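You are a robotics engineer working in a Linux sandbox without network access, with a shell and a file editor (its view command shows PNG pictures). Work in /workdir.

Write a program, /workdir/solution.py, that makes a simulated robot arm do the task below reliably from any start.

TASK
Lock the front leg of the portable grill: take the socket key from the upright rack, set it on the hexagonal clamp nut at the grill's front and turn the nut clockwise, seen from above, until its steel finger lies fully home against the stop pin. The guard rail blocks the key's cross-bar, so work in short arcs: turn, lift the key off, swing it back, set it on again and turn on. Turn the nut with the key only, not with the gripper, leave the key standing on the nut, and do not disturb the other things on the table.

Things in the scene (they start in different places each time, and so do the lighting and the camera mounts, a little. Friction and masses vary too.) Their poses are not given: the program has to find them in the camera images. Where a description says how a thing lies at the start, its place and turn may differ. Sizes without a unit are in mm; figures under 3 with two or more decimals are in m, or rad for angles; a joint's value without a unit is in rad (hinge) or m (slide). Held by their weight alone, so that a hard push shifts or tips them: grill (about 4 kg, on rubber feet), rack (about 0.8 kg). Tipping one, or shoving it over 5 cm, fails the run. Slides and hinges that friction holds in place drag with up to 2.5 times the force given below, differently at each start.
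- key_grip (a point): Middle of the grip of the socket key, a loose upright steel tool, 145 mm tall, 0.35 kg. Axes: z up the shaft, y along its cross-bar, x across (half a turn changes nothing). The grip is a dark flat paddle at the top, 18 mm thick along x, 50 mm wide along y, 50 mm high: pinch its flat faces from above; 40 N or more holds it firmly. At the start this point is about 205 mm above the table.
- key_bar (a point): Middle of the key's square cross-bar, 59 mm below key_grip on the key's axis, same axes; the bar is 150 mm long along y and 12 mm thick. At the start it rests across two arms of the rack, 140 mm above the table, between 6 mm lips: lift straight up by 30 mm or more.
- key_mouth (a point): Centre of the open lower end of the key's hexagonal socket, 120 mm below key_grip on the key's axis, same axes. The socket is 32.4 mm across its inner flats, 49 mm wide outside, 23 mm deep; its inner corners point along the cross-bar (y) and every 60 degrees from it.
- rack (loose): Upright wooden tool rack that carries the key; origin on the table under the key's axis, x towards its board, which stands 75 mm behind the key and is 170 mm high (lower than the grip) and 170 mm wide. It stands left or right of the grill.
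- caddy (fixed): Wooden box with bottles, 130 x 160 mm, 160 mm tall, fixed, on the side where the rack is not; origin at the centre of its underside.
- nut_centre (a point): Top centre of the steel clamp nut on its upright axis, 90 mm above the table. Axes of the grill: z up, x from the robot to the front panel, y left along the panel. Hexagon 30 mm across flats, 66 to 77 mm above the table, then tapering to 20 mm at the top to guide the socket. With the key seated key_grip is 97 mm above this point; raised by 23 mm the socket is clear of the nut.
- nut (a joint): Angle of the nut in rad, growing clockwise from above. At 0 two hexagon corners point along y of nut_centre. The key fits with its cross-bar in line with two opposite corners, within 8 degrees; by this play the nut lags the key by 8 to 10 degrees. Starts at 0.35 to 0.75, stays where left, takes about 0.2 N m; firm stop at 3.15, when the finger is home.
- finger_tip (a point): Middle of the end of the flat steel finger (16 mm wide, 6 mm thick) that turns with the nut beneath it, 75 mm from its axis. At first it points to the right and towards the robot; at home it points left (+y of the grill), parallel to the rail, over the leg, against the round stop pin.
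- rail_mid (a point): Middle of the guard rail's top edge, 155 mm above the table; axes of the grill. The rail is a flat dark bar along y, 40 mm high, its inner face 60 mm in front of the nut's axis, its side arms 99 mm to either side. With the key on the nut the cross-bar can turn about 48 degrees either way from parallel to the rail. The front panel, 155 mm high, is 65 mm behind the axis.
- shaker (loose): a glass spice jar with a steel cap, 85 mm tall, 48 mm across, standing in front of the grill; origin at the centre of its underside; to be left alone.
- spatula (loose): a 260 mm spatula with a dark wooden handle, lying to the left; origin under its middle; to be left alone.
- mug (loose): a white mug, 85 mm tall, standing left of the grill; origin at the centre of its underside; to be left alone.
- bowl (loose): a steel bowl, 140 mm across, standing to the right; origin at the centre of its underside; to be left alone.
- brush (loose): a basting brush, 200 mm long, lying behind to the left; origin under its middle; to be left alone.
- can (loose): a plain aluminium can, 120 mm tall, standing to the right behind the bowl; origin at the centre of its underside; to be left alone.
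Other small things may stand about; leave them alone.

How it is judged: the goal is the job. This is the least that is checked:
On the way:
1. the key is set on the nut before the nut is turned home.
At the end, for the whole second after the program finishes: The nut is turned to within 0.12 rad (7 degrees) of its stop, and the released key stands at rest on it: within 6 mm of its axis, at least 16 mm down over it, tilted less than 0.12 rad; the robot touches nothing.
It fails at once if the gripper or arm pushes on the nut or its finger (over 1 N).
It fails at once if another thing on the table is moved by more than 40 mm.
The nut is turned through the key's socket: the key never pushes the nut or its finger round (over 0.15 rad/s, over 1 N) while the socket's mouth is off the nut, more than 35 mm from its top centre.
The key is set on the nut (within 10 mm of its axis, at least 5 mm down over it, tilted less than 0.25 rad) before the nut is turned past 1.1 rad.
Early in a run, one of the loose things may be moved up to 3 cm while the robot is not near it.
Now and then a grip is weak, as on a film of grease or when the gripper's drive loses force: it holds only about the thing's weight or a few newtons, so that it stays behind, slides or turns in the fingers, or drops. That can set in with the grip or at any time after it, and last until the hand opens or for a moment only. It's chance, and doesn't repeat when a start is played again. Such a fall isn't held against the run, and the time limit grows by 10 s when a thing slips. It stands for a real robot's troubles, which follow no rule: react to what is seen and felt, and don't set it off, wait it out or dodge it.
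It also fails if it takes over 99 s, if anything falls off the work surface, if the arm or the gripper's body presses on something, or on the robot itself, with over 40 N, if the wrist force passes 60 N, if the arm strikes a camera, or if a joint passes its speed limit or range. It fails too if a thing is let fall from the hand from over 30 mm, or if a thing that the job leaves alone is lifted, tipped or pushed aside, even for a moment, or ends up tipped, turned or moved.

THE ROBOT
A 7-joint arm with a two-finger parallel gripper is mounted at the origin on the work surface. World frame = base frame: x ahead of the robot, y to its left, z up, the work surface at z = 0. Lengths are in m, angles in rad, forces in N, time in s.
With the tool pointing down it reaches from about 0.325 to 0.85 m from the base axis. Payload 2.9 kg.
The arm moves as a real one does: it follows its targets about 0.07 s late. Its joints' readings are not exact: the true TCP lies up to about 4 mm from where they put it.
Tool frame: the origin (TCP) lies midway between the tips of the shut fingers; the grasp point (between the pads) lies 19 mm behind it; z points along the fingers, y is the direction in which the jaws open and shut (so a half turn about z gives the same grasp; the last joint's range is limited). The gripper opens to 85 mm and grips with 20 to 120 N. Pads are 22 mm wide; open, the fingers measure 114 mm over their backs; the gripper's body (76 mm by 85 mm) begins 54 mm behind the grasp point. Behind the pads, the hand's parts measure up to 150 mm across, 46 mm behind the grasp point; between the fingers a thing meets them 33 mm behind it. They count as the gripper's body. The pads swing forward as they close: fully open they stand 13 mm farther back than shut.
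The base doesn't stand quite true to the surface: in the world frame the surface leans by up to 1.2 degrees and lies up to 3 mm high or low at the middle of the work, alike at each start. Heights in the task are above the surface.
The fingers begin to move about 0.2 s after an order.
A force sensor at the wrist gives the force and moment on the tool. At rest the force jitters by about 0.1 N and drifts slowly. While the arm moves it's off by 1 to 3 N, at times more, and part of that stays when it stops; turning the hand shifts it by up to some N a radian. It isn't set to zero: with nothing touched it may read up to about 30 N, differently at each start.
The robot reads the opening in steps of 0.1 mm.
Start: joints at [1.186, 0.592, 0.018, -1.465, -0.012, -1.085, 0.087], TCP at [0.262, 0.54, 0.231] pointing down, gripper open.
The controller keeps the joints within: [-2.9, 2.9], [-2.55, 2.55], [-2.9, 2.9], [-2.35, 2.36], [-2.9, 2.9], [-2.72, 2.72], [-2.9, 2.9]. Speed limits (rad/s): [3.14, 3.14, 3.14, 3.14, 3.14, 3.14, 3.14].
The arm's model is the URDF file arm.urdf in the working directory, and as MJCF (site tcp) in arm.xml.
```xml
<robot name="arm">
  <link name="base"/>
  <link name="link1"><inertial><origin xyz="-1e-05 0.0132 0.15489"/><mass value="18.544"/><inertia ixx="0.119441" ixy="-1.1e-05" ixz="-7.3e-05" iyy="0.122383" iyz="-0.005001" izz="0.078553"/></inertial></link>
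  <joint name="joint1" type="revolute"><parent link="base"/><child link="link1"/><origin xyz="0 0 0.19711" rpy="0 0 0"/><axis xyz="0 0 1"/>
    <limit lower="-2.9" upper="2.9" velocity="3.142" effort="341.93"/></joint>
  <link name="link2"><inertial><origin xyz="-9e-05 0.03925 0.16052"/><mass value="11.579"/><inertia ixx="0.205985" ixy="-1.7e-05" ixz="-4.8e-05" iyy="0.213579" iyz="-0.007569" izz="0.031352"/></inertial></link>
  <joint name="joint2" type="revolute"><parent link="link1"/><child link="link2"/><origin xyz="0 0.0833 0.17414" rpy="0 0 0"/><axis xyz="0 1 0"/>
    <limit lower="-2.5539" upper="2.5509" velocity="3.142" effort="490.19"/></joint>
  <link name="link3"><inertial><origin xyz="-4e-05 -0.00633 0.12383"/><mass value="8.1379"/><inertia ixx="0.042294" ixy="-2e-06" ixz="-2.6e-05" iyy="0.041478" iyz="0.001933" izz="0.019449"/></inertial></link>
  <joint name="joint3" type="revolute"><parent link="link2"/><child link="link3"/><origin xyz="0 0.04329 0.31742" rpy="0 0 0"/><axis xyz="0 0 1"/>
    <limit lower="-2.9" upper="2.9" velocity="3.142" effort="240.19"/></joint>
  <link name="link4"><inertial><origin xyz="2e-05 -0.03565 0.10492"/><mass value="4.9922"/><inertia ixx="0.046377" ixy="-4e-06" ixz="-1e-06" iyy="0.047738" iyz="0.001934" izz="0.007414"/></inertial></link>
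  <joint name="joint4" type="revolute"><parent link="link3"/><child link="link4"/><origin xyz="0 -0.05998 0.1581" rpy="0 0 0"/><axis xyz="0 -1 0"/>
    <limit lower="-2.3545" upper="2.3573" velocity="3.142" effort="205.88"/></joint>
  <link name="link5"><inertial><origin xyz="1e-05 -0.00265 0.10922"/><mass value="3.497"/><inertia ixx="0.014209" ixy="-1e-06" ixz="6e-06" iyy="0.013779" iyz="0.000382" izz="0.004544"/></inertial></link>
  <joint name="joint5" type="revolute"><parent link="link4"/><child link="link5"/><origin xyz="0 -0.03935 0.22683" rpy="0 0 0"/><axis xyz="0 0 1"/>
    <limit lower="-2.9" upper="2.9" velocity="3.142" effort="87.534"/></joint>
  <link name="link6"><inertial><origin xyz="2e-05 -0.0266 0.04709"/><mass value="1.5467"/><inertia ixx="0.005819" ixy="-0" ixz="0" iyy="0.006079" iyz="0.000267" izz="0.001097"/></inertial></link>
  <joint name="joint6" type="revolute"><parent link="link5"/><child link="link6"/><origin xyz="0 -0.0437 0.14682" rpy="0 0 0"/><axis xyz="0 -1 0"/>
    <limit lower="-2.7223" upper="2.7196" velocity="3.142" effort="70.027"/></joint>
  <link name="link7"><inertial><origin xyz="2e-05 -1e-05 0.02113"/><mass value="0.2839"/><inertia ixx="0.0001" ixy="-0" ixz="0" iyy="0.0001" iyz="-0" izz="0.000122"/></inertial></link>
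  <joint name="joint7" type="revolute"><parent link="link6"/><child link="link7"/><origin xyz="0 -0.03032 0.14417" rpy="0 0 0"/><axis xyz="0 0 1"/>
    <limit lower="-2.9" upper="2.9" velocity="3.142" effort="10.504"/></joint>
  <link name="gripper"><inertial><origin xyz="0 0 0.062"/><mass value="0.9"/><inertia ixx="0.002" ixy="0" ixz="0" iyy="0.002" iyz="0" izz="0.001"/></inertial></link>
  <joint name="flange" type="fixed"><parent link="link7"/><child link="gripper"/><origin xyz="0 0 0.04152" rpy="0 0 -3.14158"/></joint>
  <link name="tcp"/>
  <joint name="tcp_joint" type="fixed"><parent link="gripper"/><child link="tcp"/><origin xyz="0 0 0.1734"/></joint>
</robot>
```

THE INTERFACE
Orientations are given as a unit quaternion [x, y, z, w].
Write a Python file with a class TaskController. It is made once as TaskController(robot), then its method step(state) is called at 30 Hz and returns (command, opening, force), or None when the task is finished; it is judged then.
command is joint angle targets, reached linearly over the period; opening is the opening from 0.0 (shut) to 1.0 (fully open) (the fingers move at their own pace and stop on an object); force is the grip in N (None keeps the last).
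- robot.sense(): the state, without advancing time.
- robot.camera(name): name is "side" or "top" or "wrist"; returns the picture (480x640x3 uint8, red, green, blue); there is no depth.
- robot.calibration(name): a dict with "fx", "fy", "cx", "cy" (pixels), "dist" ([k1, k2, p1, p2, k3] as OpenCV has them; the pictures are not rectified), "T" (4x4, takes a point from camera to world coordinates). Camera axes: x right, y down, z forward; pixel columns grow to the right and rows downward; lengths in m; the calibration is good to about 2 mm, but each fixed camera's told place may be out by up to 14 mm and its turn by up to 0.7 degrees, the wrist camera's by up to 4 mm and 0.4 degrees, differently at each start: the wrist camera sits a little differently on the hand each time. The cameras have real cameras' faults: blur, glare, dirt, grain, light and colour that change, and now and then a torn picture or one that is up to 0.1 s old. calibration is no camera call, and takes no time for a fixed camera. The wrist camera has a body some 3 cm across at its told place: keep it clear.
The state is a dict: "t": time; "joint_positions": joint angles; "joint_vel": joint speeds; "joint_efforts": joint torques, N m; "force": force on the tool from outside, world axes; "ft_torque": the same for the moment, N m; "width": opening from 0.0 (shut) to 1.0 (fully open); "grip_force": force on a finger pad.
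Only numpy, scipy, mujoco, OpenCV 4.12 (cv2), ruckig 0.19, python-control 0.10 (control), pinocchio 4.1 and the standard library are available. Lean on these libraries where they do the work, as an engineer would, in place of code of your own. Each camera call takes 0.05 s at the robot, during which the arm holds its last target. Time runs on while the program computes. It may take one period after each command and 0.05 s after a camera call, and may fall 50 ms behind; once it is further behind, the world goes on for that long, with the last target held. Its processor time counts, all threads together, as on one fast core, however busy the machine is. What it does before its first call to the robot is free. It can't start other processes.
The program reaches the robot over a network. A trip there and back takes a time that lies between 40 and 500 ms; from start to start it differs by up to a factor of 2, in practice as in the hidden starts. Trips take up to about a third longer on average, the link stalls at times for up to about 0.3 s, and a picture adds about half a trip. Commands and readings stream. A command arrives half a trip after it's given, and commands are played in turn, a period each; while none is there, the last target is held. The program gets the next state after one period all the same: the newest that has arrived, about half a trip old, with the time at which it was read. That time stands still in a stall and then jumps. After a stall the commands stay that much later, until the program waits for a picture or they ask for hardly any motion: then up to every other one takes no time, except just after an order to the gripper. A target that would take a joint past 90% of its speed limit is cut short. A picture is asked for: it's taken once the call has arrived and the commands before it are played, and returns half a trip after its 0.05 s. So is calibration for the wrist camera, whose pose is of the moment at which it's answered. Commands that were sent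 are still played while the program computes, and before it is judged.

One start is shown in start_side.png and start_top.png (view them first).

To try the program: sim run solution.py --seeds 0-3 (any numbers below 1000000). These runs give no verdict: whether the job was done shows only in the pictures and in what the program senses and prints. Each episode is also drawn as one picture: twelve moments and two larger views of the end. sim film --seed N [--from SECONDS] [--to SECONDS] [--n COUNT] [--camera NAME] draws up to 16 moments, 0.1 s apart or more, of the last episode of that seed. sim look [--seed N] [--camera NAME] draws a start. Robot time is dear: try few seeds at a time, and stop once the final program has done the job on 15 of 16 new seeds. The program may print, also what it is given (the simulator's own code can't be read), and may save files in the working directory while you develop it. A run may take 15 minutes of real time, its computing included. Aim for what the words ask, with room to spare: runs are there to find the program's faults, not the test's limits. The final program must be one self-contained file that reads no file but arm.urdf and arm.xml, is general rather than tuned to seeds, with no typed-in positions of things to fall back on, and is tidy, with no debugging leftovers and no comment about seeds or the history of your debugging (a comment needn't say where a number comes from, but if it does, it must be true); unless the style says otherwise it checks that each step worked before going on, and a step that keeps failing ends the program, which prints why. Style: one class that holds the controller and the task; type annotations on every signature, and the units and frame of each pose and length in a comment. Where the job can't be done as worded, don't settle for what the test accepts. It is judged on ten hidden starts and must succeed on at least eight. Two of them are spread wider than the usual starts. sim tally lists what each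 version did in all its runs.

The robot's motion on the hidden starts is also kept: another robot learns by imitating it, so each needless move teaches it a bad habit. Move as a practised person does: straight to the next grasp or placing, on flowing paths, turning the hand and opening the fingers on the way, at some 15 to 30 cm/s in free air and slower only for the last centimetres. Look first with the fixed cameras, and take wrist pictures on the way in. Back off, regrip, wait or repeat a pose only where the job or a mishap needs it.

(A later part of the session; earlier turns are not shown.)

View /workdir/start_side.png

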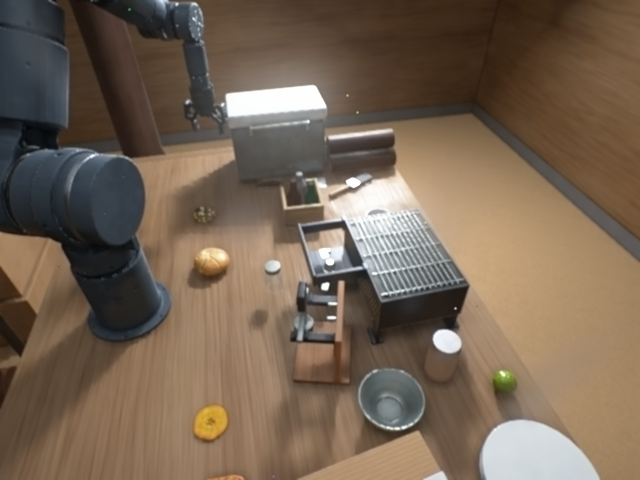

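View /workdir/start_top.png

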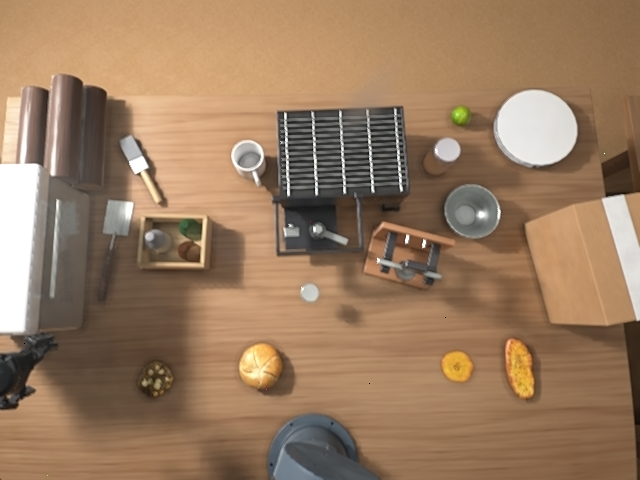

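```bash
cd /workdir; cat > solution.py <<'E'
"""Lock the grill's front leg: fetch the socket key and turn the clamp nut home in short arcs.

Things are found by fitting the outlines of simple solid models to the pictures: roughly in the
fixed cameras, then exactly in the wrist camera, which sees the held key and the grill together.

Units are m, rad, N and s unless a comment says otherwise. A pose is a 4x4 matrix that takes points
from a thing's own frame to the world frame (the robot's base), unless a comment names another.
  grill frame: on the table under the nut's axis; x to the front panel, y left, z up.
  rack frame:  on the table under the key's axis; x to the board, z up.
  key frame:   at the socket's mouth; z up the shaft, y along the cross-bar.
  tool frame:  at the TCP; z along the fingers, y across the jaws, x towards the wrist camera.
The angles of nut and cross-bar grow clockwise seen from above; the bar's is 0 parallel to the rail.
"""
from __future__ import annotations

from typing import Any, Callable, Generator, Optional, Sequence

import cv2
import mujoco
import numpy as np
import ruckig
from scipy.interpolate import BSpline
from scipy.spatial.transform import Rotation

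Array = np.ndarray
Prism = tuple[Array, float, float]  # anticlockwise outline in xy, lower z, upper z (m, own frame)
Shape = dict[str, Any]              # points on a model's edges, with its solids (see _shape)
View = dict[str, Any]               # a prepared picture with its calibration (see _view)
Steps = Generator[None, None, Any]  # part of the job; yields once per control period

PERIOD = 1 / 30                     # s

# Heights above the table (m).
NUT_TOP = 0.090
SEATED = 0.067                      # the mouth, with the key standing on the nut
TURNING = SEATED + 0.002            # the mouth during a stroke
CLEAR = NUT_TOP + 0.008             # the mouth while the key swings back
IN_RACK = 0.085                     # the mouth, with the key in the rack
CARRY = 0.215                       # the mouth on the way: clears the rack even if the key slides
GRIP_HEIGHT = 0.120                 # middle of the paddle above the mouth (m, key frame)
GRASP_DEPTH = 0.019                 # grasp point behind the TCP (m, tool frame)

# Angles of the nut and the cross-bar (rad).
HOME = 3.15
FLAT = np.pi / 3                    # the socket fits once in this angle
LAG = np.radians(9)                 # the nut follows the key by this much
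ARC = np.radians(36)                # a stroke ends here, well short of the rail at 48 degrees
ARC_LIMIT = np.radians(42)          # the key is never set on at a greater angle

# Speeds (m/s); a turn counts as a path of LEVER m per rad.
FAST, NEAR, SEATING, TURN, HOMING = 0.28, 0.10, 0.03, 0.12, 0.025
LEVER = 0.12

GRIP_FORCE = 70.0                   # N
GRIP_WIDTH = 18 / 85                # the opening with the paddle between the pads
PUSH_LIMIT = 9.0                    # N along the key that count as an obstacle
STOP_TORQUE = 0.45                  # N m above the nut's drag that count as its stop

# Parts of the wrist picture (pixels) that the hand covers, and where its pads show.
OPEN_HAND = [(0, 480), (25, 435), (75, 372), (150, 372), (195, 315), (222, 295), (275, 295),
             (275, 395), (330, 425), (495, 425), (495, 295), (565, 295), (640, 350), (640, 480)]
SHUT_HAND = [(70, 480), (180, 350), (295, 345), (305, 285), (465, 285), (505, 330), (640, 350),
             (640, 480)]
BESIDE_PADS = [(0, 372), (300, 372), (300, 420), (565, 420), (565, 335), (640, 335), (640, 480),
               (0, 480)]


class TaskController:
    """Finds key and grill, carries the key to the nut and ratchets the nut home."""

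    def __init__(self, robot: Any) -> None:
        self.robot = robot
        self.model = mujoco.MjModel.from_xml_path("arm.xml")
        self.data = mujoco.MjData(self.model)
        self._build_shapes()
        self.state: dict[str, Any] = {}
        self.joints = np.zeros(7)            # commanded joint angles (rad)
        self.opening = 1.0
        self.lens: dict[str, Any] = {}       # the wrist camera's calibration
        self.mount = np.eye(4)               # pose of the wrist camera in the tool frame
        self.grill = np.eye(4)
        self.nut = 0.55                      # rad, middle of the range that it starts in
        # Pose of the key in the tool frame: as intended, and as last seen. Moves steer the latter.
        self.grasp = np.array([[0, 1, 0, 0], [1, 0, 0, 0], [0, 0, -1, GRIP_HEIGHT - GRASP_DEPTH],
                               [0, 0, 0, 1.0]])
        self.held = self.grasp.copy()
        self.bar_offset = 0.0                # rad: pi if the key's y axis points right, else 0
        self.bias = np.zeros(6)              # wrist sensor with nothing touched (N, N m; tool frame)
        self.job = self._run()

    def step(self, state: dict[str, Any]) -> Optional[tuple[Array, float, float]]:
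        """Advance the job by one period."""
        self.state = state
        try:
            next(self.job)
        except StopIteration:
            return None
        except RuntimeError as reason:
            print(f"Giving up at {state['t']:.1f} s: {reason}")
            return None
        return self.joints.copy(), self.opening, GRIP_FORCE

    # ------------------------------------------------------------------ the job

    def _run(self) -> Steps:
        """The whole task."""
        self.joints = np.array(self.state["joint_positions"])
        rack = self._survey()
        key = yield from self._approach_key(rack)
        yield from self._grip(key)
        yield from self._carry(key)
        for _ in range(8):
            yield from self._look_at_nut()
            home = yield from self._stroke()
            if home:
                break
        yield from self._release()

    def _survey(self) -> Array:
        """Find grill and rack in the fixed cameras; returns the rack's pose."""
        view = self._view(self.robot.camera("top"), self.robot.calibration("top"))
        self.lens = self.robot.calibration("wrist")
        self.mount = np.linalg.inv(self._tcp(self.robot.sense()["joint_positions"])) @ self.lens["T"]
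        self.grill = self._scan(view, self.shapes["grill"], 0.35)[0][1]
        return self._scan(view, self.shapes["rack"], 0.85)[0][1]

    def _approach_key(self, rack: Array) -> Steps:
        """Bring the open hand over the rack; returns the key's pose as the wrist camera sees it."""
        start = self._pose()
        hover = self._reachable(rack @ self._shift(z=IN_RACK + 0.095))
        rise, cruise = start.copy(), hover.copy()
        rise[2, 3] = hover[2, 3] + 0.01
        yield from self._move([rise, *self._around_base(rise, cruise), hover])
        view = yield from self._wrist_view(OPEN_HAND)
        self._calibrate_mount(view)
        grid = self._grid(x=(0.06, 0.004), y=(0.06, 0.004))
        rack = self._search(view, self.shapes["rack"], rack, grid)[1]
        rack, match = self._fit(view, self.shapes["rack"], rack, (0.006, 0.03), (8, 5, 3))
        key, match = self._fit(view, self.shapes["key"], rack @ self._shift(z=IN_RACK),
                               (0.003, 0.01), (4, 2, 2))
        return self._reachable(key)

    def _grip(self, key: Array) -> Steps:
        """Come down over the paddle and pinch it."""
        self.opening = 0.6
        yield from self._move([key @ self._shift(z=0.06), key], NEAR * 1.5)
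        self.opening = 0.0
        for _ in range(60):
            yield
            if self.state["grip_force"] > 0.5 * GRIP_FORCE:
                break

    def _carry(self, key: Array) -> Steps:
        """Lift the key out and carry it to above the nut."""
        self.bar_offset = 0.0 if key[:3, 1] @ self.grill[:3, 1] > 0 else np.pi
        top = key @ self._shift(z=CARRY - IN_RACK + 0.01)
        over = self._on_nut(self._entry_angle(), CARRY + 0.01)
        yield from self._move([key @ self._shift(z=0.07), top, self._between(top, over, 0.3),
                               self._between(top, over, 0.8),
                               self._on_nut(self._entry_angle(), CARRY - 0.015)])

    def _look_at_nut(self) -> Steps:
        """Measure the held key, the grill and the nut's angle in one wrist picture."""
        view = yield from self._wrist_view(SHUT_HAND)
        key, grill = self.shapes["key"], self.shapes["grill"]
        pose, match = self._fit(view, key, view["tcp"] @ self.held, (0.002, 0.02), (6, 4, 2, 2))
        self.held = np.linalg.inv(view["tcp"]) @ pose
        cover = [(key, pose)]
        grid = self._grid(x=(0.048, 0.004), y=(0.048, 0.004))
        if pose[2, 3] > 0.15:
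            self.grill = self._search(view, grill, self.grill, grid, cover)[1]
        self.grill, match = self._fit(view, grill, self.grill, (0.006, 0.03), (8, 5, 3, 2), cover)
        self._find_finger(view, cover)

    def _find_finger(self, view: View, cover: list[tuple[Shape, Array]]) -> bool:
        """Update the nut's angle from its finger; False, and no change, if that doesn't show."""
        finger = self.shapes["finger"]
        angles = np.arange(0.0, HOME + 0.1, 0.02)
        turns = np.array([self._shift(yaw=-angle) for angle in angles])
        points = self._apply(self.grill @ turns, finger["points"])
        hidden = self._hidden(view, points.reshape(-1, 3), cover + [(self.shapes["grill"], self.grill)])
        outline = self._outline(view, finger, self.grill @ self._shift(yaw=-self.nut), tops=True)
        seen = ~hidden.reshape(len(angles), -1) & outline
        scores = (self._edge_scores(view, finger, self.grill @ turns) * seen).sum(1)
        pose, match = self._fit(view, finger, self.grill @ turns[scores.argmax()],
                                (1e-5, (1e-5, 1e-5, 0.05)), (4, 2, 2),
                                cover + [(self.shapes["grill"], self.grill)])
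        relative = self.grill[:3, :3].T @ pose[:3, :3]
        angle = (1.0 - np.arctan2(relative[1, 0], relative[0, 0])) % (2 * np.pi) - 1.0
        self.nut = angle
        return True

    def _entry_angle(self) -> float:
        """The bar's angle (rad) at which the socket fits the nut and leaves the longest stroke."""
        return (self.nut + ARC_LIMIT) % FLAT - ARC_LIMIT

    def _stroke(self) -> Steps:
        """Set the key on the nut and turn it; returns True at the stop, else lifts the key off."""
        entry = self._entry_angle()
        self._tare()
        above = self._on_nut(entry, min(self._height() - 0.002, NUT_TOP + 0.05))
        yield from self._move([above, self._on_nut(entry, TURNING)], FAST * 0.6,
                              slow=(NUT_TOP + 0.004 - TURNING, SEATING), comply=True,
                              guard=lambda: self._load()[2] > PUSH_LIMIT)
        home = entry + HOME - self.nut + LAG
        if home < ARC:
            stopped = lambda: self._load()[5] > 0.3 + STOP_TORQUE
            yield from self._move([self._turned(home + 0.08 - entry)], TURN,
                                  slow=(0.2 * LEVER, HOMING), guard=stopped, comply=True)
            yield from self._wait(10)
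            return True
        yield from self._move([self._turned(ARC - entry)], TURN, comply=True)
        self.nut += ARC - entry - LAG
        back = self._entry_angle() - ARC
        lift = CLEAR - TURNING
        yield from self._move([self._turned(-LAG, 0.002), self._turned(-LAG, lift * 0.7),
                               self._turned(-LAG - 0.1, lift), self._turned(back, lift)], TURN * 1.3)
        return False

    def _release(self) -> Steps:
        """Ease the key off the stop, let go of it and lift the hand clear."""
        yield from self._move([self._turned(-LAG, -0.001)], NEAR)
        self.opening = 0.6
        for _ in range(45):
            yield
            if self.state["width"] > 0.4:
                break
        yield from self._move([self._turned(0.0, 0.08)], FAST)

    # ------------------------------------------------------------------ poses

    @staticmethod
    def _shift(x: float = 0.0, y: float = 0.0, z: float = 0.0, yaw: float = 0.0) -> Array:
        """A displacement (m) with an anticlockwise turn about z (rad)."""
        cos, sin = np.cos(yaw), np.sin(yaw)
        return np.array([[cos, -sin, 0, x], [sin, cos, 0, y], [0, 0, 1, z], [0, 0, 0, 1.0]])

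    @staticmethod
    def _matrix(vectors: Array) -> Array:
        """Displacements [..., (x, y, z in m, rotation vector in rad)] as matrices."""
        matrices = np.zeros(vectors.shape[:-1] + (4, 4))
        matrices[..., :3, :3] = Rotation.from_rotvec(vectors[..., 3:]).as_matrix()
        matrices[..., :3, 3] = vectors[..., :3]
        matrices[..., 3, 3] = 1.0
        return matrices

    @staticmethod
    def _vector(start: Array, pose: Array) -> Array:
        """The displacement (m, rad; in the frame of start) that leads from start to pose."""
        relative = np.linalg.inv(start) @ pose
        return np.r_[relative[:3, 3], Rotation.from_matrix(relative[:3, :3]).as_rotvec()]

    @staticmethod
    def _apply(poses: Array, points: Array) -> Array:
        """Points (m) carried by one pose, or by each of several."""
        return points @ np.swapaxes(poses[..., :3, :3], -1, -2) + poses[..., None, :3, 3]

    def _between(self, start: Array, end: Array, share: float) -> Array:
        """The pose that lies a share of the way from start to end."""
        return start @ self._matrix(share * self._vector(start, end))

    def _pose(self) -> Array:
        """The commanded pose of the key, or of where it will be in the hand."""
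        return self._tcp(self.joints) @ self.held

    def _height(self) -> float:
        """The commanded height of the mouth (m, grill frame)."""
        return float(self._vector(self.grill, self._pose())[2])

    def _on_nut(self, bar: float, height: float) -> Array:
        """The key's pose on the nut's axis: bar's angle in rad, mouth's height in m (grill frame)."""
        return self.grill @ self._shift(z=height, yaw=self.bar_offset - bar)

    def _turned(self, angle: float, lift: float = 0.0) -> Array:
        """The key's present pose, turned clockwise about its axis (rad) and raised along it (m)."""
        return self._pose() @ self._shift(z=lift, yaw=-angle)

    def _reachable(self, key: Array) -> Array:
        """The key's pose or its half turn: the camera on the left, if the last joint allows it."""
        if key[1, 1] < 0:
            key = key @ self._shift(yaw=np.pi)
        last_joint = np.arctan2(key[1, 3], key[0, 3]) - np.arctan2(key[1, 1], key[0, 1])
        return key if abs(last_joint) < 2.7 else key @ self._shift(yaw=np.pi)

    def _around_base(self, start: Array, end: Array) -> list[Array]:
        """Waypoints from start to end that keep the hand 0.4 m or more from the base axis."""
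        poses = [self._between(start, end, share) for share in (0.25, 0.5, 0.75)]
        for pose in poses:
            pose[:2, 3] *= max(1.0, 0.4 / np.linalg.norm(pose[:2, 3]))
        return poses

    # ------------------------------------------------------------------ motion

    def _tcp(self, joints: Array) -> Array:
        """The pose of the tool at these joint angles (rad)."""
        self.data.qpos[:] = joints
        mujoco.mj_kinematics(self.model, self.data)
        pose = np.eye(4)
        pose[:3, :3] = self.data.site_xmat[0].reshape(3, 3)
        pose[:3, 3] = self.data.site_xpos[0]
        return pose

    def _solve(self, key: Array, joints: Array) -> Array:
        """Joint angles (rad) near the given ones that put the key at this pose; joint 3 rests."""
        target = key @ np.linalg.inv(self.held)
        jacobian = np.zeros((6, 7))
        for _ in range(3):
            pose = self._tcp(joints)
            mujoco.mj_comPos(self.model, self.data)
            mujoco.mj_jacSite(self.model, self.data, jacobian[:3], jacobian[3:], 0)
            jacobian[:, 2] = 0.0
            error = np.r_[target[:3, 3] - pose[:3, 3],
                          Rotation.from_matrix(target[:3, :3] @ pose[:3, :3].T).as_rotvec()]
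            joints = joints + jacobian.T @ np.linalg.solve(jacobian @ jacobian.T + 1e-5 * np.eye(6), error)
        return joints

    def _move(self, waypoints: Sequence[Array], speed: float = FAST,
              slow: tuple[float, float] = (0.0, FAST), guard: Optional[Callable[[], bool]] = None,
              comply: bool = False) -> Steps:
        """Take the key's frame to the last waypoint on a curve that rounds off the others.

        slow is the length (m) and speed (m/s) of the path's last part. With comply, the path gives
        way to side forces. Returns False if guard ended the move early.
        """
        start = self._pose()
        corners = np.array([np.zeros(6)] + [self._vector(start, pose) for pose in waypoints])
        degree = min(2, len(waypoints))
        knots = np.r_[[0.0] * degree, np.linspace(0, 1, len(corners) - degree + 1), [1.0] * degree]
        path = BSpline(knots, corners, degree)(np.linspace(0, 1, 400))
        steps = np.diff(path, axis=0) * ([1.0] * 3 + [LEVER] * 3)
        lengths = np.r_[0.0, np.cumsum(np.linalg.norm(steps, axis=1))]

        timing, now, then = ruckig.Ruckig(1, PERIOD), ruckig.InputParameter(1), ruckig.OutputParameter(1)
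        now.target_position, now.max_acceleration, now.max_jerk = [lengths[-1]], [0.8], [6.0]
        give = np.zeros(3)                   # m, world frame
        status = ruckig.Result.Working
        while status == ruckig.Result.Working:
            if guard is not None and guard():
                return False
            ahead = lengths[-1] - slow[0] - now.current_position[0] - 0.15 * now.current_velocity[0]
            now.max_velocity = [min(speed, np.sqrt(slow[1] ** 2 + 0.8 * max(ahead, 0.0)))]
            status = timing.update(now, then)
            then.pass_to_input(now)
            pose = start @ self._matrix(
                np.array([np.interp(then.new_position[0], lengths, axis) for axis in path.T]))
            if comply:
                side = self._load()[:2]
                excess = max(0.0, 1.0 - 4.0 / max(np.linalg.norm(side), 1e-6))
                give[:2] += np.clip(2e-4 * excess * side, -0.004, 0.004) * PERIOD
            pose[:3, 3] += give
            self.joints = self._solve(pose, self.joints)
            yield
        return True

    def _wait(self, periods: int) -> Steps:
        """Hold still."""
        for _ in range(periods):
            yield

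    def _wrench(self) -> tuple[Array, Array]:
        """The wrist sensor's reading (N, N m; tool frame) and the tool's rotation in the world."""
        turn = self._tcp(self.state["joint_positions"])[:3, :3]
        return np.r_[turn.T @ self.state["force"], turn.T @ self.state["ft_torque"]], turn

    def _tare(self) -> None:
        """Take the present reading as zero."""
        self.bias = self._wrench()[0]

    def _load(self) -> Array:
        """Force and moment on the tool since the last tare (N, N m; world axes)."""
        reading, turn = self._wrench()
        return ((reading - self.bias).reshape(2, 3) @ turn.T).ravel()

    # ------------------------------------------------------------------ models

    @staticmethod
    def _box(x0: float, x1: float, y0: float, y1: float, z0: float, z1: float) -> Prism:
        """A box between these bounds (mm, own frame)."""
        return np.array([(x0, y0), (x1, y0), (x1, y1), (x0, y1)]) / 1000, z0 / 1000, z1 / 1000

    @staticmethod
    def _disc(x: float, y: float, radius: float, z0: float, z1: float, sides: int = 16) -> Prism:
        """An upright regular prism with a corner along y (mm, own frame)."""
        angles = np.arange(sides) * 2 * np.pi / sides
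        outline = np.c_[x - radius * np.sin(angles), y + radius * np.cos(angles)]
        return outline / 1000, z0 / 1000, z1 / 1000

    @staticmethod
    def _shape(prisms: Sequence[Prism], spacing: float) -> Shape:
        """Points about spacing (m) apart along the prisms' edges, with each edge's direction and
        the normals of its two faces, and the planes that bound each prism."""
        rows, solids = [], []
        up = np.array([0.0, 0.0, 1.0])
        for outline, z0, z1 in prisms:
            corners = np.c_[outline, np.zeros(len(outline))]
            sides = np.roll(corners, -1, axis=0) - corners
            normals = np.cross(sides, up) / np.linalg.norm(sides, axis=1, keepdims=True)
            solids.append(np.r_[np.c_[normals, (normals * corners).sum(1)], [[*up, z1], [*-up, -z0]]])
            for i, (corner, side, normal) in enumerate(zip(corners, sides, normals)):
                for origin, edge, other, gap in ((corner + z1 * up, side, up, spacing),
                                                 (corner + z0 * up, side, -up, spacing),
                                                 (corner + z0 * up, (z1 - z0) * up, normals[i - 1], 3 * spacing)):
                    length = np.linalg.norm(edge)
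                    count = max(round(length / gap), int(other[2] != 0))
                    rows += [(origin + edge * (k + 0.5) / count, edge / length, normal, other)
                             for k in range(count)]
        table = np.array(rows)
        return {"points": table[:, 0], "along": table[:, 1], "faces": table[:, 2:], "solids": solids}

    def _build_shapes(self) -> None:
        """Models in mm, from the task's figures and from measurements in wrist pictures."""
        box, disc = self._box, self._disc

        def key(z: float) -> list[Prism]:
            """Socket, cross-bar and paddle, with the mouth at height z (mm)."""
            return [disc(0, 0, 22.8, z + 29, z + 33), box(-5.4, 5.4, -74.8, 74.8, z + 55, z + 67),
                    box(-8.5, 8.5, -23.7, 23.7, z + 95, z + 144.8)]

        grill = [box(-67, -60.3, -102.3, 102.3, 117.5, 155),                           # rail
                 box(-60.3, 61, 95.4, 103, 120.5, 150), box(-60.3, 61, -103, -95.4, 120.5, 150),
                 box(61, 73, 90, 109, 115, 155.5), box(61, 73, -109, -90, 115, 155.5),  # posts
                 box(65.2, 285, -213, 90, 51, 155),                                    # fire box
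                 box(-45.2, 65.2, -50, 85, 55, 59), box(-11, 11, 48, 85, 59, 62),      # plate, leg
                 disc(13.5, 66, 5, 62, 72, 8), disc(0, 0, 21.5, 63, 65.5)]             # pin, collar
        rack = [box(75, 88.6, -85, 85, 14, 170),                                       # board
                box(-23, 75, 42.7, 62.3, 127.5, 141), box(-23, 75, -62.3, -42.7, 127.5, 141)]
        pads = [box(-10, 10, 42.5, 49.9, -50, -13), box(-10, 10, -49.9, -42.5, -50, -13)]
        self.shapes = {"grill": self._shape(grill, 0.007), "key": self._shape(key(0), 0.004),
                       "rack": self._shape(rack + key(1000 * IN_RACK), 0.007),
                       "finger": self._shape([box(-7.8, 7.8, -75, -15, 61, 66.5)], 0.003),
                       "pads": self._shape(pads, 0.002)}

    # ------------------------------------------------------------------ vision

    @staticmethod
    def _edge_field(image: Array, blur: float) -> Array:
        """Edges of brightness and of woodiness per pixel: strength 0 to 1 times the cosine and
        sine of twice their normal's angle, so that either polarity looks the same."""
        total = image.sum(axis=2) + 45.0
        cos = sin = 0.0
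        for channel in (np.log(total), 5.0 * (image[..., 0] - image[..., 2]) / total):
            gx, gy = (cv2.Sobel(channel, cv2.CV_32F, *order, scale=0.125) for order in ((1, 0), (0, 1)))
            cos, sin = cos + gx * gx - gy * gy, sin + 2 * gx * gy
        field = cv2.GaussianBlur(np.dstack([cos, sin]), (0, 0), 0.7)
        field /= np.hypot(field[..., :1], field[..., 1:]) + 0.03 ** 2
        return cv2.GaussianBlur(field, (0, 0), blur)

    def _view(self, picture: Array, calibration: dict[str, Any], blur: float = 0.7,
              covered: Sequence[tuple[int, int]] = ()) -> View:
        """A picture made ready for fitting; covered is a polygon (pixels) to be ignored."""
        image = cv2.GaussianBlur(picture.astype(np.float32), (0, 0), 0.7)
        return {**calibration, "image": image, "edges": self._edge_field(image, blur),
                "mask": self._mask(covered)}

    @staticmethod
    def _mask(covered: Sequence[tuple[int, int]]) -> Array:
        """True for the pixels outside the polygon and off the picture's border."""
        mask = np.zeros((480, 640), np.uint8)
        mask[4:-4, 4:-4] = 1
        if covered:
            cv2.fillPoly(mask, [np.array(covered)], 0)
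        return mask > 0

    def _wrist_view(self, covered: Sequence[tuple[int, int]]) -> Steps:
        """Let the arm catch up with its target and return a wrist view."""
        yield from self._wait(5)
        picture = self.robot.camera("wrist")
        self.state = self.robot.sense()
        tcp = self._tcp(self.state["joint_positions"])
        return self._view(picture, {**self.lens, "T": tcp @ self.mount, "tcp": tcp}, 1.8, covered)

    def _calibrate_mount(self, view: View) -> None:
        """Correct the wrist camera's place on the hand by where the fully open pads appear."""
        pads = {**view, "mask": self._mask(BESIDE_PADS)}
        grid = self._grid(x=(0.006, 0.001), y=(0.006, 0.001), z=(0.003, 0.003))
        pose = self._search(pads, self.shapes["pads"], view["tcp"], grid)[1]
        pose, match = self._fit(pads, self.shapes["pads"], pose, (0.002, 0.002), (5, 3, 2, 2))
        if match > 0.5:
            self.mount = np.linalg.inv(pose) @ view["T"]
            view["T"] = view["tcp"] @ self.mount

    def _project(self, view: View, poses: Array, points: Array) -> Array:
        """Pixels of a model's points (m, own frame) at one pose, or at each of several."""
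        seen = self._apply(np.linalg.inv(view["T"]) @ poses, points)
        x, y = seen[..., 0] / seen[..., 2], seen[..., 1] / seen[..., 2]
        r2 = np.minimum(x * x + y * y, 1.0)
        k1, k2, _, _, k3 = view["dist"]
        scale = 1 + r2 * (k1 + r2 * (k2 + r2 * k3))
        return np.stack([view["fx"] * x * scale + view["cx"], view["fy"] * y * scale + view["cy"]], -1)

    def _edges(self, view: View, poses: Array, points: Array, along: Array) -> tuple[Array, Array]:
        """Pixels of edge points, and the edges' unit normals in the picture."""
        pixels = self._project(view, poses, points)
        step = self._project(view, poses, points + 0.001 * along) - pixels
        return pixels, step[..., ::-1] * (-1, 1) / (np.hypot(step[..., :1], step[..., 1:]) + 1e-9)

    def _hidden(self, view: View, points: Array, cover: Sequence[tuple[Shape, Array]]) -> Array:
        """Which points (m, world frame) are masked, or behind one of the placed shapes."""
        pixels = np.clip(self._project(view, np.eye(4), points), 0, (639, 479)).astype(int)
        hidden = ~view["mask"][pixels[:, 1], pixels[:, 0]]
        for shape, pose in cover:
            inverse = np.linalg.inv(pose)
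            local, eye = self._apply(inverse, points), (inverse @ view["T"])[:3, 3]
            for planes in shape["solids"]:
                outside = planes[:, :3] @ local.T - planes[:, 3:] + 3e-4
                slope = planes[:, :3] @ (eye - local).T + 1e-12
                crossing = -outside / slope
                hidden |= np.where(slope < 0, crossing, 0).max(0) < np.where(slope > 0, crossing, 1).min(0)
        return hidden

    def _outline(self, view: View, shape: Shape, pose: Array, tops: bool = False) -> Array:
        """Which of a shape's points lie on the silhouette of their prism, or else on its top."""
        if tops:
            return shape["faces"][:, 1, 2] > 0
        eye = (np.linalg.inv(pose) @ view["T"])[:3, 3]
        facing = np.einsum("ijk,ik->ij", shape["faces"], eye - shape["points"])
        return facing[:, 0] * facing[:, 1] < 0

    def _visible(self, view: View, shape: Shape, pose: Array,
                 cover: Sequence[tuple[Shape, Array]] = ()) -> Shape:
        """The part of a shape's outline that shows at this pose."""
        keep = np.flatnonzero(self._outline(view, shape, pose))
        keep = keep[~self._hidden(view, self._apply(pose, shape["points"][keep]), [(shape, pose), *cover])]
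        return {"points": shape["points"][keep], "along": shape["along"][keep]}

    def _edge_scores(self, view: View, shape: Shape, poses: Array) -> Array:
        """For each pose and point, from -1 to 1: is there an edge running the right way?"""
        pixels, normals = self._edges(view, poses, shape["points"], shape["along"])
        field = cv2.remap(view["edges"], pixels.astype(np.float32), None, cv2.INTER_LINEAR)
        nx, ny = normals[..., 0], normals[..., 1]
        return field[..., 0] * (nx * nx - ny * ny) + field[..., 1] * 2 * nx * ny

    def _grid(self, **ranges: tuple[float, float]) -> Array:
        """Displacements on a grid: each of x, y, z (m), rx, ry, rz (rad) as (reach, step)."""
        axes = [ranges.get(name, (0.0, 1.0)) for name in ("x", "y", "z", "rx", "ry", "rz")]
        values = [np.arange(-reach, reach + step / 2, step) for reach, step in axes]
        return self._matrix(np.stack(np.meshgrid(*values), -1).reshape(-1, 6))

    def _search(self, view: View, shape: Shape, pose: Array, grid: Array,
                cover: Sequence[tuple[Shape, Array]] = ()) -> tuple[float, Array]:
        """The score and pose of the displacement in grid that best explains the edges."""
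        outline = self._visible(view, shape, pose, cover)
        if len(outline["points"]) < 10:
            return 0.0, pose
        stride = 1 + len(outline["points"]) // 140
        scores = self._edge_scores(view, {k: v[::stride] for k, v in outline.items()}, pose @ grid).mean(1)
        return float(scores.max()), pose @ grid[scores.argmax()]

    def _scan(self, view: View, shape: Shape, turn: float) -> list[tuple[float, Array]]:
        """Scores and poses, best first, of where a shape may stand within the arm's reach, turned
        up to turn (rad): its upper edges are matched to a plan of the table at their height."""
        cell, level = 0.004, 0.150           # m
        xs, ys = np.arange(0.1, 1.05, cell), np.arange(-0.7, 0.7, cell)
        plane = np.stack(np.meshgrid(xs, ys, [level]), -1).reshape(-1, 3)
        pixels = self._project(view, np.eye(4), plane).reshape(len(ys), len(xs), 2).astype(np.float32)
        plan = self._edge_field(cv2.remap(view["image"], pixels, None, cv2.INTER_LINEAR), 0.6)
        top = (shape["faces"][:, 1, 2] > 0) & (abs(shape["points"][:, 2] - level) < 0.015)
        margin = 100
        plan = np.pad(plan, ((margin, margin), (margin, margin), (0, 0)))
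        yaws = np.linspace(-turn, turn, 1 + round(2 * turn / 0.085))
        scores = np.zeros((len(yaws), len(ys), len(xs)), np.float32)
        for score, yaw in zip(scores, yaws):
            cells = np.round(self._apply(self._shift(yaw=yaw), shape["points"][top]) / cell).astype(int)
            headings = 2 * (np.arctan2(shape["along"][top, 1], shape["along"][top, 0]) + yaw)
            responses: dict[float, Array] = {}
            for (column, row, _), heading in zip(cells + margin, np.round(headings % (2 * np.pi), 3)):
                if heading not in responses:
                    responses[heading] = plan @ -np.float32([np.cos(heading), np.sin(heading)])
                score += responses[heading][row:row + len(ys), column:column + len(xs)]
        best = scores.max(0)
        radius = np.hypot(*np.meshgrid(xs, ys))
        best[(radius < 0.28) | (radius > 0.9)] = -1.0
        grid = self._grid(x=(0.006, 0.003), y=(0.006, 0.003), rz=(0.06, 0.03))
        found = []
        for _ in range(10):
            row, column = np.unravel_index(best.argmax(), best.shape)
            pose = self._shift(xs[column], ys[row], 0.0, yaws[scores[:, row, column].argmax()])
            found.append(self._search(view, shape, pose, grid))
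            cv2.circle(best, (int(column), int(row)), 5, -1.0, -1)
        return sorted(found, key=lambda candidate: -candidate[0])

    def _fit(self, view: View, shape: Shape, start: Array, spread: tuple[Any, Any],
             reaches: Sequence[int], cover: Sequence[tuple[Shape, Array]] = ()) -> tuple[Array, float]:
        """Refine a pose by drawing the shape's outline onto the nearest edges.

        spread is how far start may be out in place (m) and turn (rad), about the shape's axes;
        reaches are the search distances (pixels) of the rounds. Returns the pose and the share of
        the outline that found an edge.
        """
        sigma = np.r_[np.broadcast_to(spread[0], 3), np.broadcast_to(spread[1], 3)]
        nudges = np.r_[np.zeros((1, 6)), 1e-3 * np.eye(6)]
        change, match = np.zeros(6), 0.0     # in units of sigma
        for reach in reaches:
            poses = start @ self._matrix((change + nudges) * sigma)
            outline = self._visible(view, shape, poses[0], cover)
            if len(outline["points"]) < 10:
                return start, 0.0
            pixels, normals = self._edges(view, poses, outline["points"], outline["along"])
            slopes = 1e3 * ((pixels[1:] - pixels[0]) * normals[0]).sum(-1).T
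            offsets, found = self._nearest_edges(view, pixels[0], normals[0], reach)
            update = np.zeros(6)
            for _ in range(6):
                weights = found / ((reach / 2) ** 2 + 4 * (offsets - slopes @ update) ** 2)
                update = np.linalg.solve(slopes.T @ (slopes * weights[:, None]) + np.eye(6),
                                         slopes.T @ (weights * offsets) - change)
            change += update
            match = float(np.mean(found & (abs(offsets - slopes @ update) < 1.2)))
        return start @ self._matrix(change * sigma), match

    @staticmethod
    def _nearest_edges(view: View, pixels: Array, normals: Array, reach: int) -> tuple[Array, Array]:
        """The distance (pixels) along each normal to a strong near edge, and whether there is one."""
        across = np.arange(-reach - 1, reach + 1.1, 0.5)
        line = pixels[:, None] + normals[:, None] * across[:, None]
        along = (normals[:, ::-1] * (-1, 1))[:, None]
        profile = np.mean([cv2.remap(view["image"], (line + k * along).astype(np.float32), None,
                                     cv2.INTER_CUBIC) for k in (-2, -1, 0, 1, 2)], axis=0)
        slope = np.linalg.norm(profile[:, 2:] - profile[:, :-2], axis=2)
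        before, here, after = slope[:, :-2], slope[:, 1:-1], slope[:, 2:]
        peaks = here * ((here > before) & (here >= after))
        across = across[2:-2]
        best = np.arange(len(pixels)), (peaks * np.exp(-(across / reach) ** 2)).argmax(1)
        curvature = np.minimum(before[best] - 2 * here[best] + after[best], -1e-6)
        return across[best[1]] + 0.25 * (before[best] - after[best]) / curvature * (peaks[best] > 0), peaks[best] > 5.0
E
cat > dev/ttop.py <<'E'
import sys,os,time; os.chdir('/workdir'); sys.path[:0]=['/workdir','/workdir/dev']
from common import *
from solution import *
cv2.setNumThreads(1)
c=TaskController(None); cal=pickle.load(open(sorted(glob.glob('dev/p0_*'))[0],'rb'))['top'][1]; cal['T'][2,3]=1.26
o=[]
for s in range(40):
    im=cv2.imread(f'dev/top/{s}.png')[...,::-1].copy(); t=time.process_time(); v=c._view(im,cal); line=f'{s}'
    for n,tu in (('grill',.35),('rack',.85)):
        f=c._scan(v,c.shapes[n],tu); p=f[0][1]; sec=[a for a,b in f if np.linalg.norm(b[:2,3]-p[:2,3])>.04]+[0]
        line+=f' {n} {f[0][0]:.2f} {sec[0]:.2f} ({p[0,3]:.2f},{p[1,3]:.2f},{np.degrees(np.arctan2(p[1,0],p[0,0])):.0f})'
        for u in c._project(v,p,c._visible(v,c.shapes[n],p)['points']): cv2.circle(im,tuple(np.round(u).astype(int)),1,(0,255,0),-1)
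    print(line,f'{time.process_time()-t:.2f}'); o.append(im[40:400,60:540])
save('m.png',cv2.resize(np.vstack([np.hstack(o[i:i+7]+[o[0]*0]*(7-len(o[i:i+7]))) for i in range(0,40,7)]),None,fx=.6,fy=.6,interpolation=cv2.INTER_AREA))
E
OMP_NUM_THREADS=1 OPENBLAS_NUM_THREADS=1 python dev/ttop.py
```

View /workdir/dev/m.png

```text
0 grill 0.68 0.26 (0.63,-0.08,-10) rack 0.61 0.20 (0.28,-0.33,-10) 0.21
1 grill 0.64 0.29 (0.59,0.16,8) rack 0.54 0.20 (0.58,-0.23,15) 0.19
2 grill 0.56 0.24 (0.58,-0.04,-8) rack 0.61 0.18 (0.37,-0.32,-26) 0.21
3 grill 0.63 0.33 (0.60,-0.07,0) rack 0.56 0.24 (0.31,-0.30,-26) 0.20
4 grill 0.72 0.31 (0.52,-0.05,-7) rack 0.66 0.21 (0.40,-0.36,-26) 0.19
5 grill 0.64 0.23 (0.62,0.03,-3) rack 0.42 0.25 (0.37,0.24,7) 0.20
6 grill 0.59 0.30 (0.63,-0.10,-2) rack 0.56 0.20 (0.29,0.37,3) 0.21
7 grill 0.71 0.29 (0.50,0.12,-12) rack 0.59 0.22 (0.46,-0.25,5) 0.21
8 grill 0.67 0.25 (0.49,-0.07,5) rack 0.61 0.22 (0.46,0.23,-15) 0.20
9 grill 0.63 0.28 (0.58,0.00,5) rack 0.56 0.22 (0.37,0.34,28) 0.21
10 grill 0.70 0.28 (0.60,-0.12,-5) rack 0.56 0.17 (0.32,-0.36,-15) 0.20
11 grill 0.56 0.32 (0.51,-0.11,-10) rack 0.24 0.18 (0.61,0.17,-42) 0.20
12 grill 0.63 0.27 (0.63,-0.08,-5) rack 0.64 0.19 (0.29,-0.33,-42) 0.20
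13 grill 0.61 0.27 (0.54,0.14,-3) rack 0.55 0.27 (0.61,-0.23,16) 0.19
14 grill 0.65 0.32 (0.53,-0.05,8) rack 0.54 0.21 (0.38,0.23,8) 0.20
15 grill 0.67 0.24 (0.62,0.11,-8) rack 0.43 0.27 (0.35,0.23,18) 0.21
16 grill 0.56 0.33 (0.63,0.01,-8) rack 0.59 0.24 (0.45,-0.23,26) 0.20
17 grill 0.69 0.32 (0.59,-0.03,-3) rack 0.65 0.23 (0.38,0.39,11) 0.21
18 grill 0.62 0.30 (0.52,-0.04,-8) rack 0.46 0.20 (0.54,0.26,-8) 0.22
19 grill 0.69 0.29 (0.55,0.04,-8) rack 0.52 0.22 (0.58,0.31,-19) 0.20
20 grill 0.66 0.27 (0.49,0.02,0) rack 0.60 0.24 (0.54,0.23,2) 0.20
21 grill 0.69 0.26 (0.61,-0.02,-10) rack 0.53 0.23 (0.49,0.22,-18) 0.21
22 grill 0.70 0.29 (0.61,0.08,3) rack 0.58 0.21 (0.40,0.25,7) 0.21
23 grill 0.63 0.36 (0.55,-0.08,-8) rack 0.51 0.20 (0.33,-0.34,-23) 0.21
24 grill 0.70 0.40 (0.62,0.08,0) rack 0.58 0.23 (0.49,-0.33,-0) 0.21
25 grill 0.67 0.31 (0.59,-0.10,-2) rack 0.54 0.21 (0.40,-0.37,-10) 0.20
26 grill 0.68 0.32 (0.59,-0.04,3) rack 0.48 0.18 (0.44,0.22,-5) 0.22
27 grill 0.71 0.28 (0.54,-0.04,-5) rack 0.64 0.19 (0.41,-0.37,-18) 0.22
28 grill 0.66 0.33 (0.60,0.00,-8) rack 0.54 0.23 (0.49,-0.26,10) 0.20
29 grill 0.68 0.36 (0.60,0.10,-3) rack 0.60 0.22 (0.28,-0.33,-16) 0.20
30 grill 0.65 0.34 (0.54,-0.10,3) rack 0.50 0.16 (0.54,0.27,-15) 0.22
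31 grill 0.60 0.27 (0.57,-0.17,-7) rack 0.52 0.19 (0.21,-0.31,-31) 0.20
32 grill 0.63 0.34 (0.62,0.06,-3) rack 0.59 0.23 (0.41,0.24,23) 0.21
33 grill 0.61 0.31 (0.62,-0.02,-7) rack 0.58 0.29 (0.51,-0.33,13) 0.21
34 grill 0.64 0.28 (0.51,-0.07,-5) rack 0.58 0.23 (0.54,0.22,-23) 0.21
35 grill 0.67 0.25 (0.47,-0.11,10) rack 0.57 0.17 (0.51,0.19,-5) 0.21
36 grill 0.67 0.37 (0.51,0.01,-3) rack 0.51 0.19 (0.36,-0.25,6) 0.20
37 grill 0.67 0.23 (0.50,0.05,7) rack 0.63 0.22 (0.38,-0.25,-21) 0.20
38 grill 0.67 0.27 (0.53,-0.11,2) rack 0.51 0.18 (0.56,0.20,-28) 0.19
39 grill 0.62 0.29 (0.60,0.03,-5) rack 0.54 0.24 (0.36,0.30,8) 0.19
```

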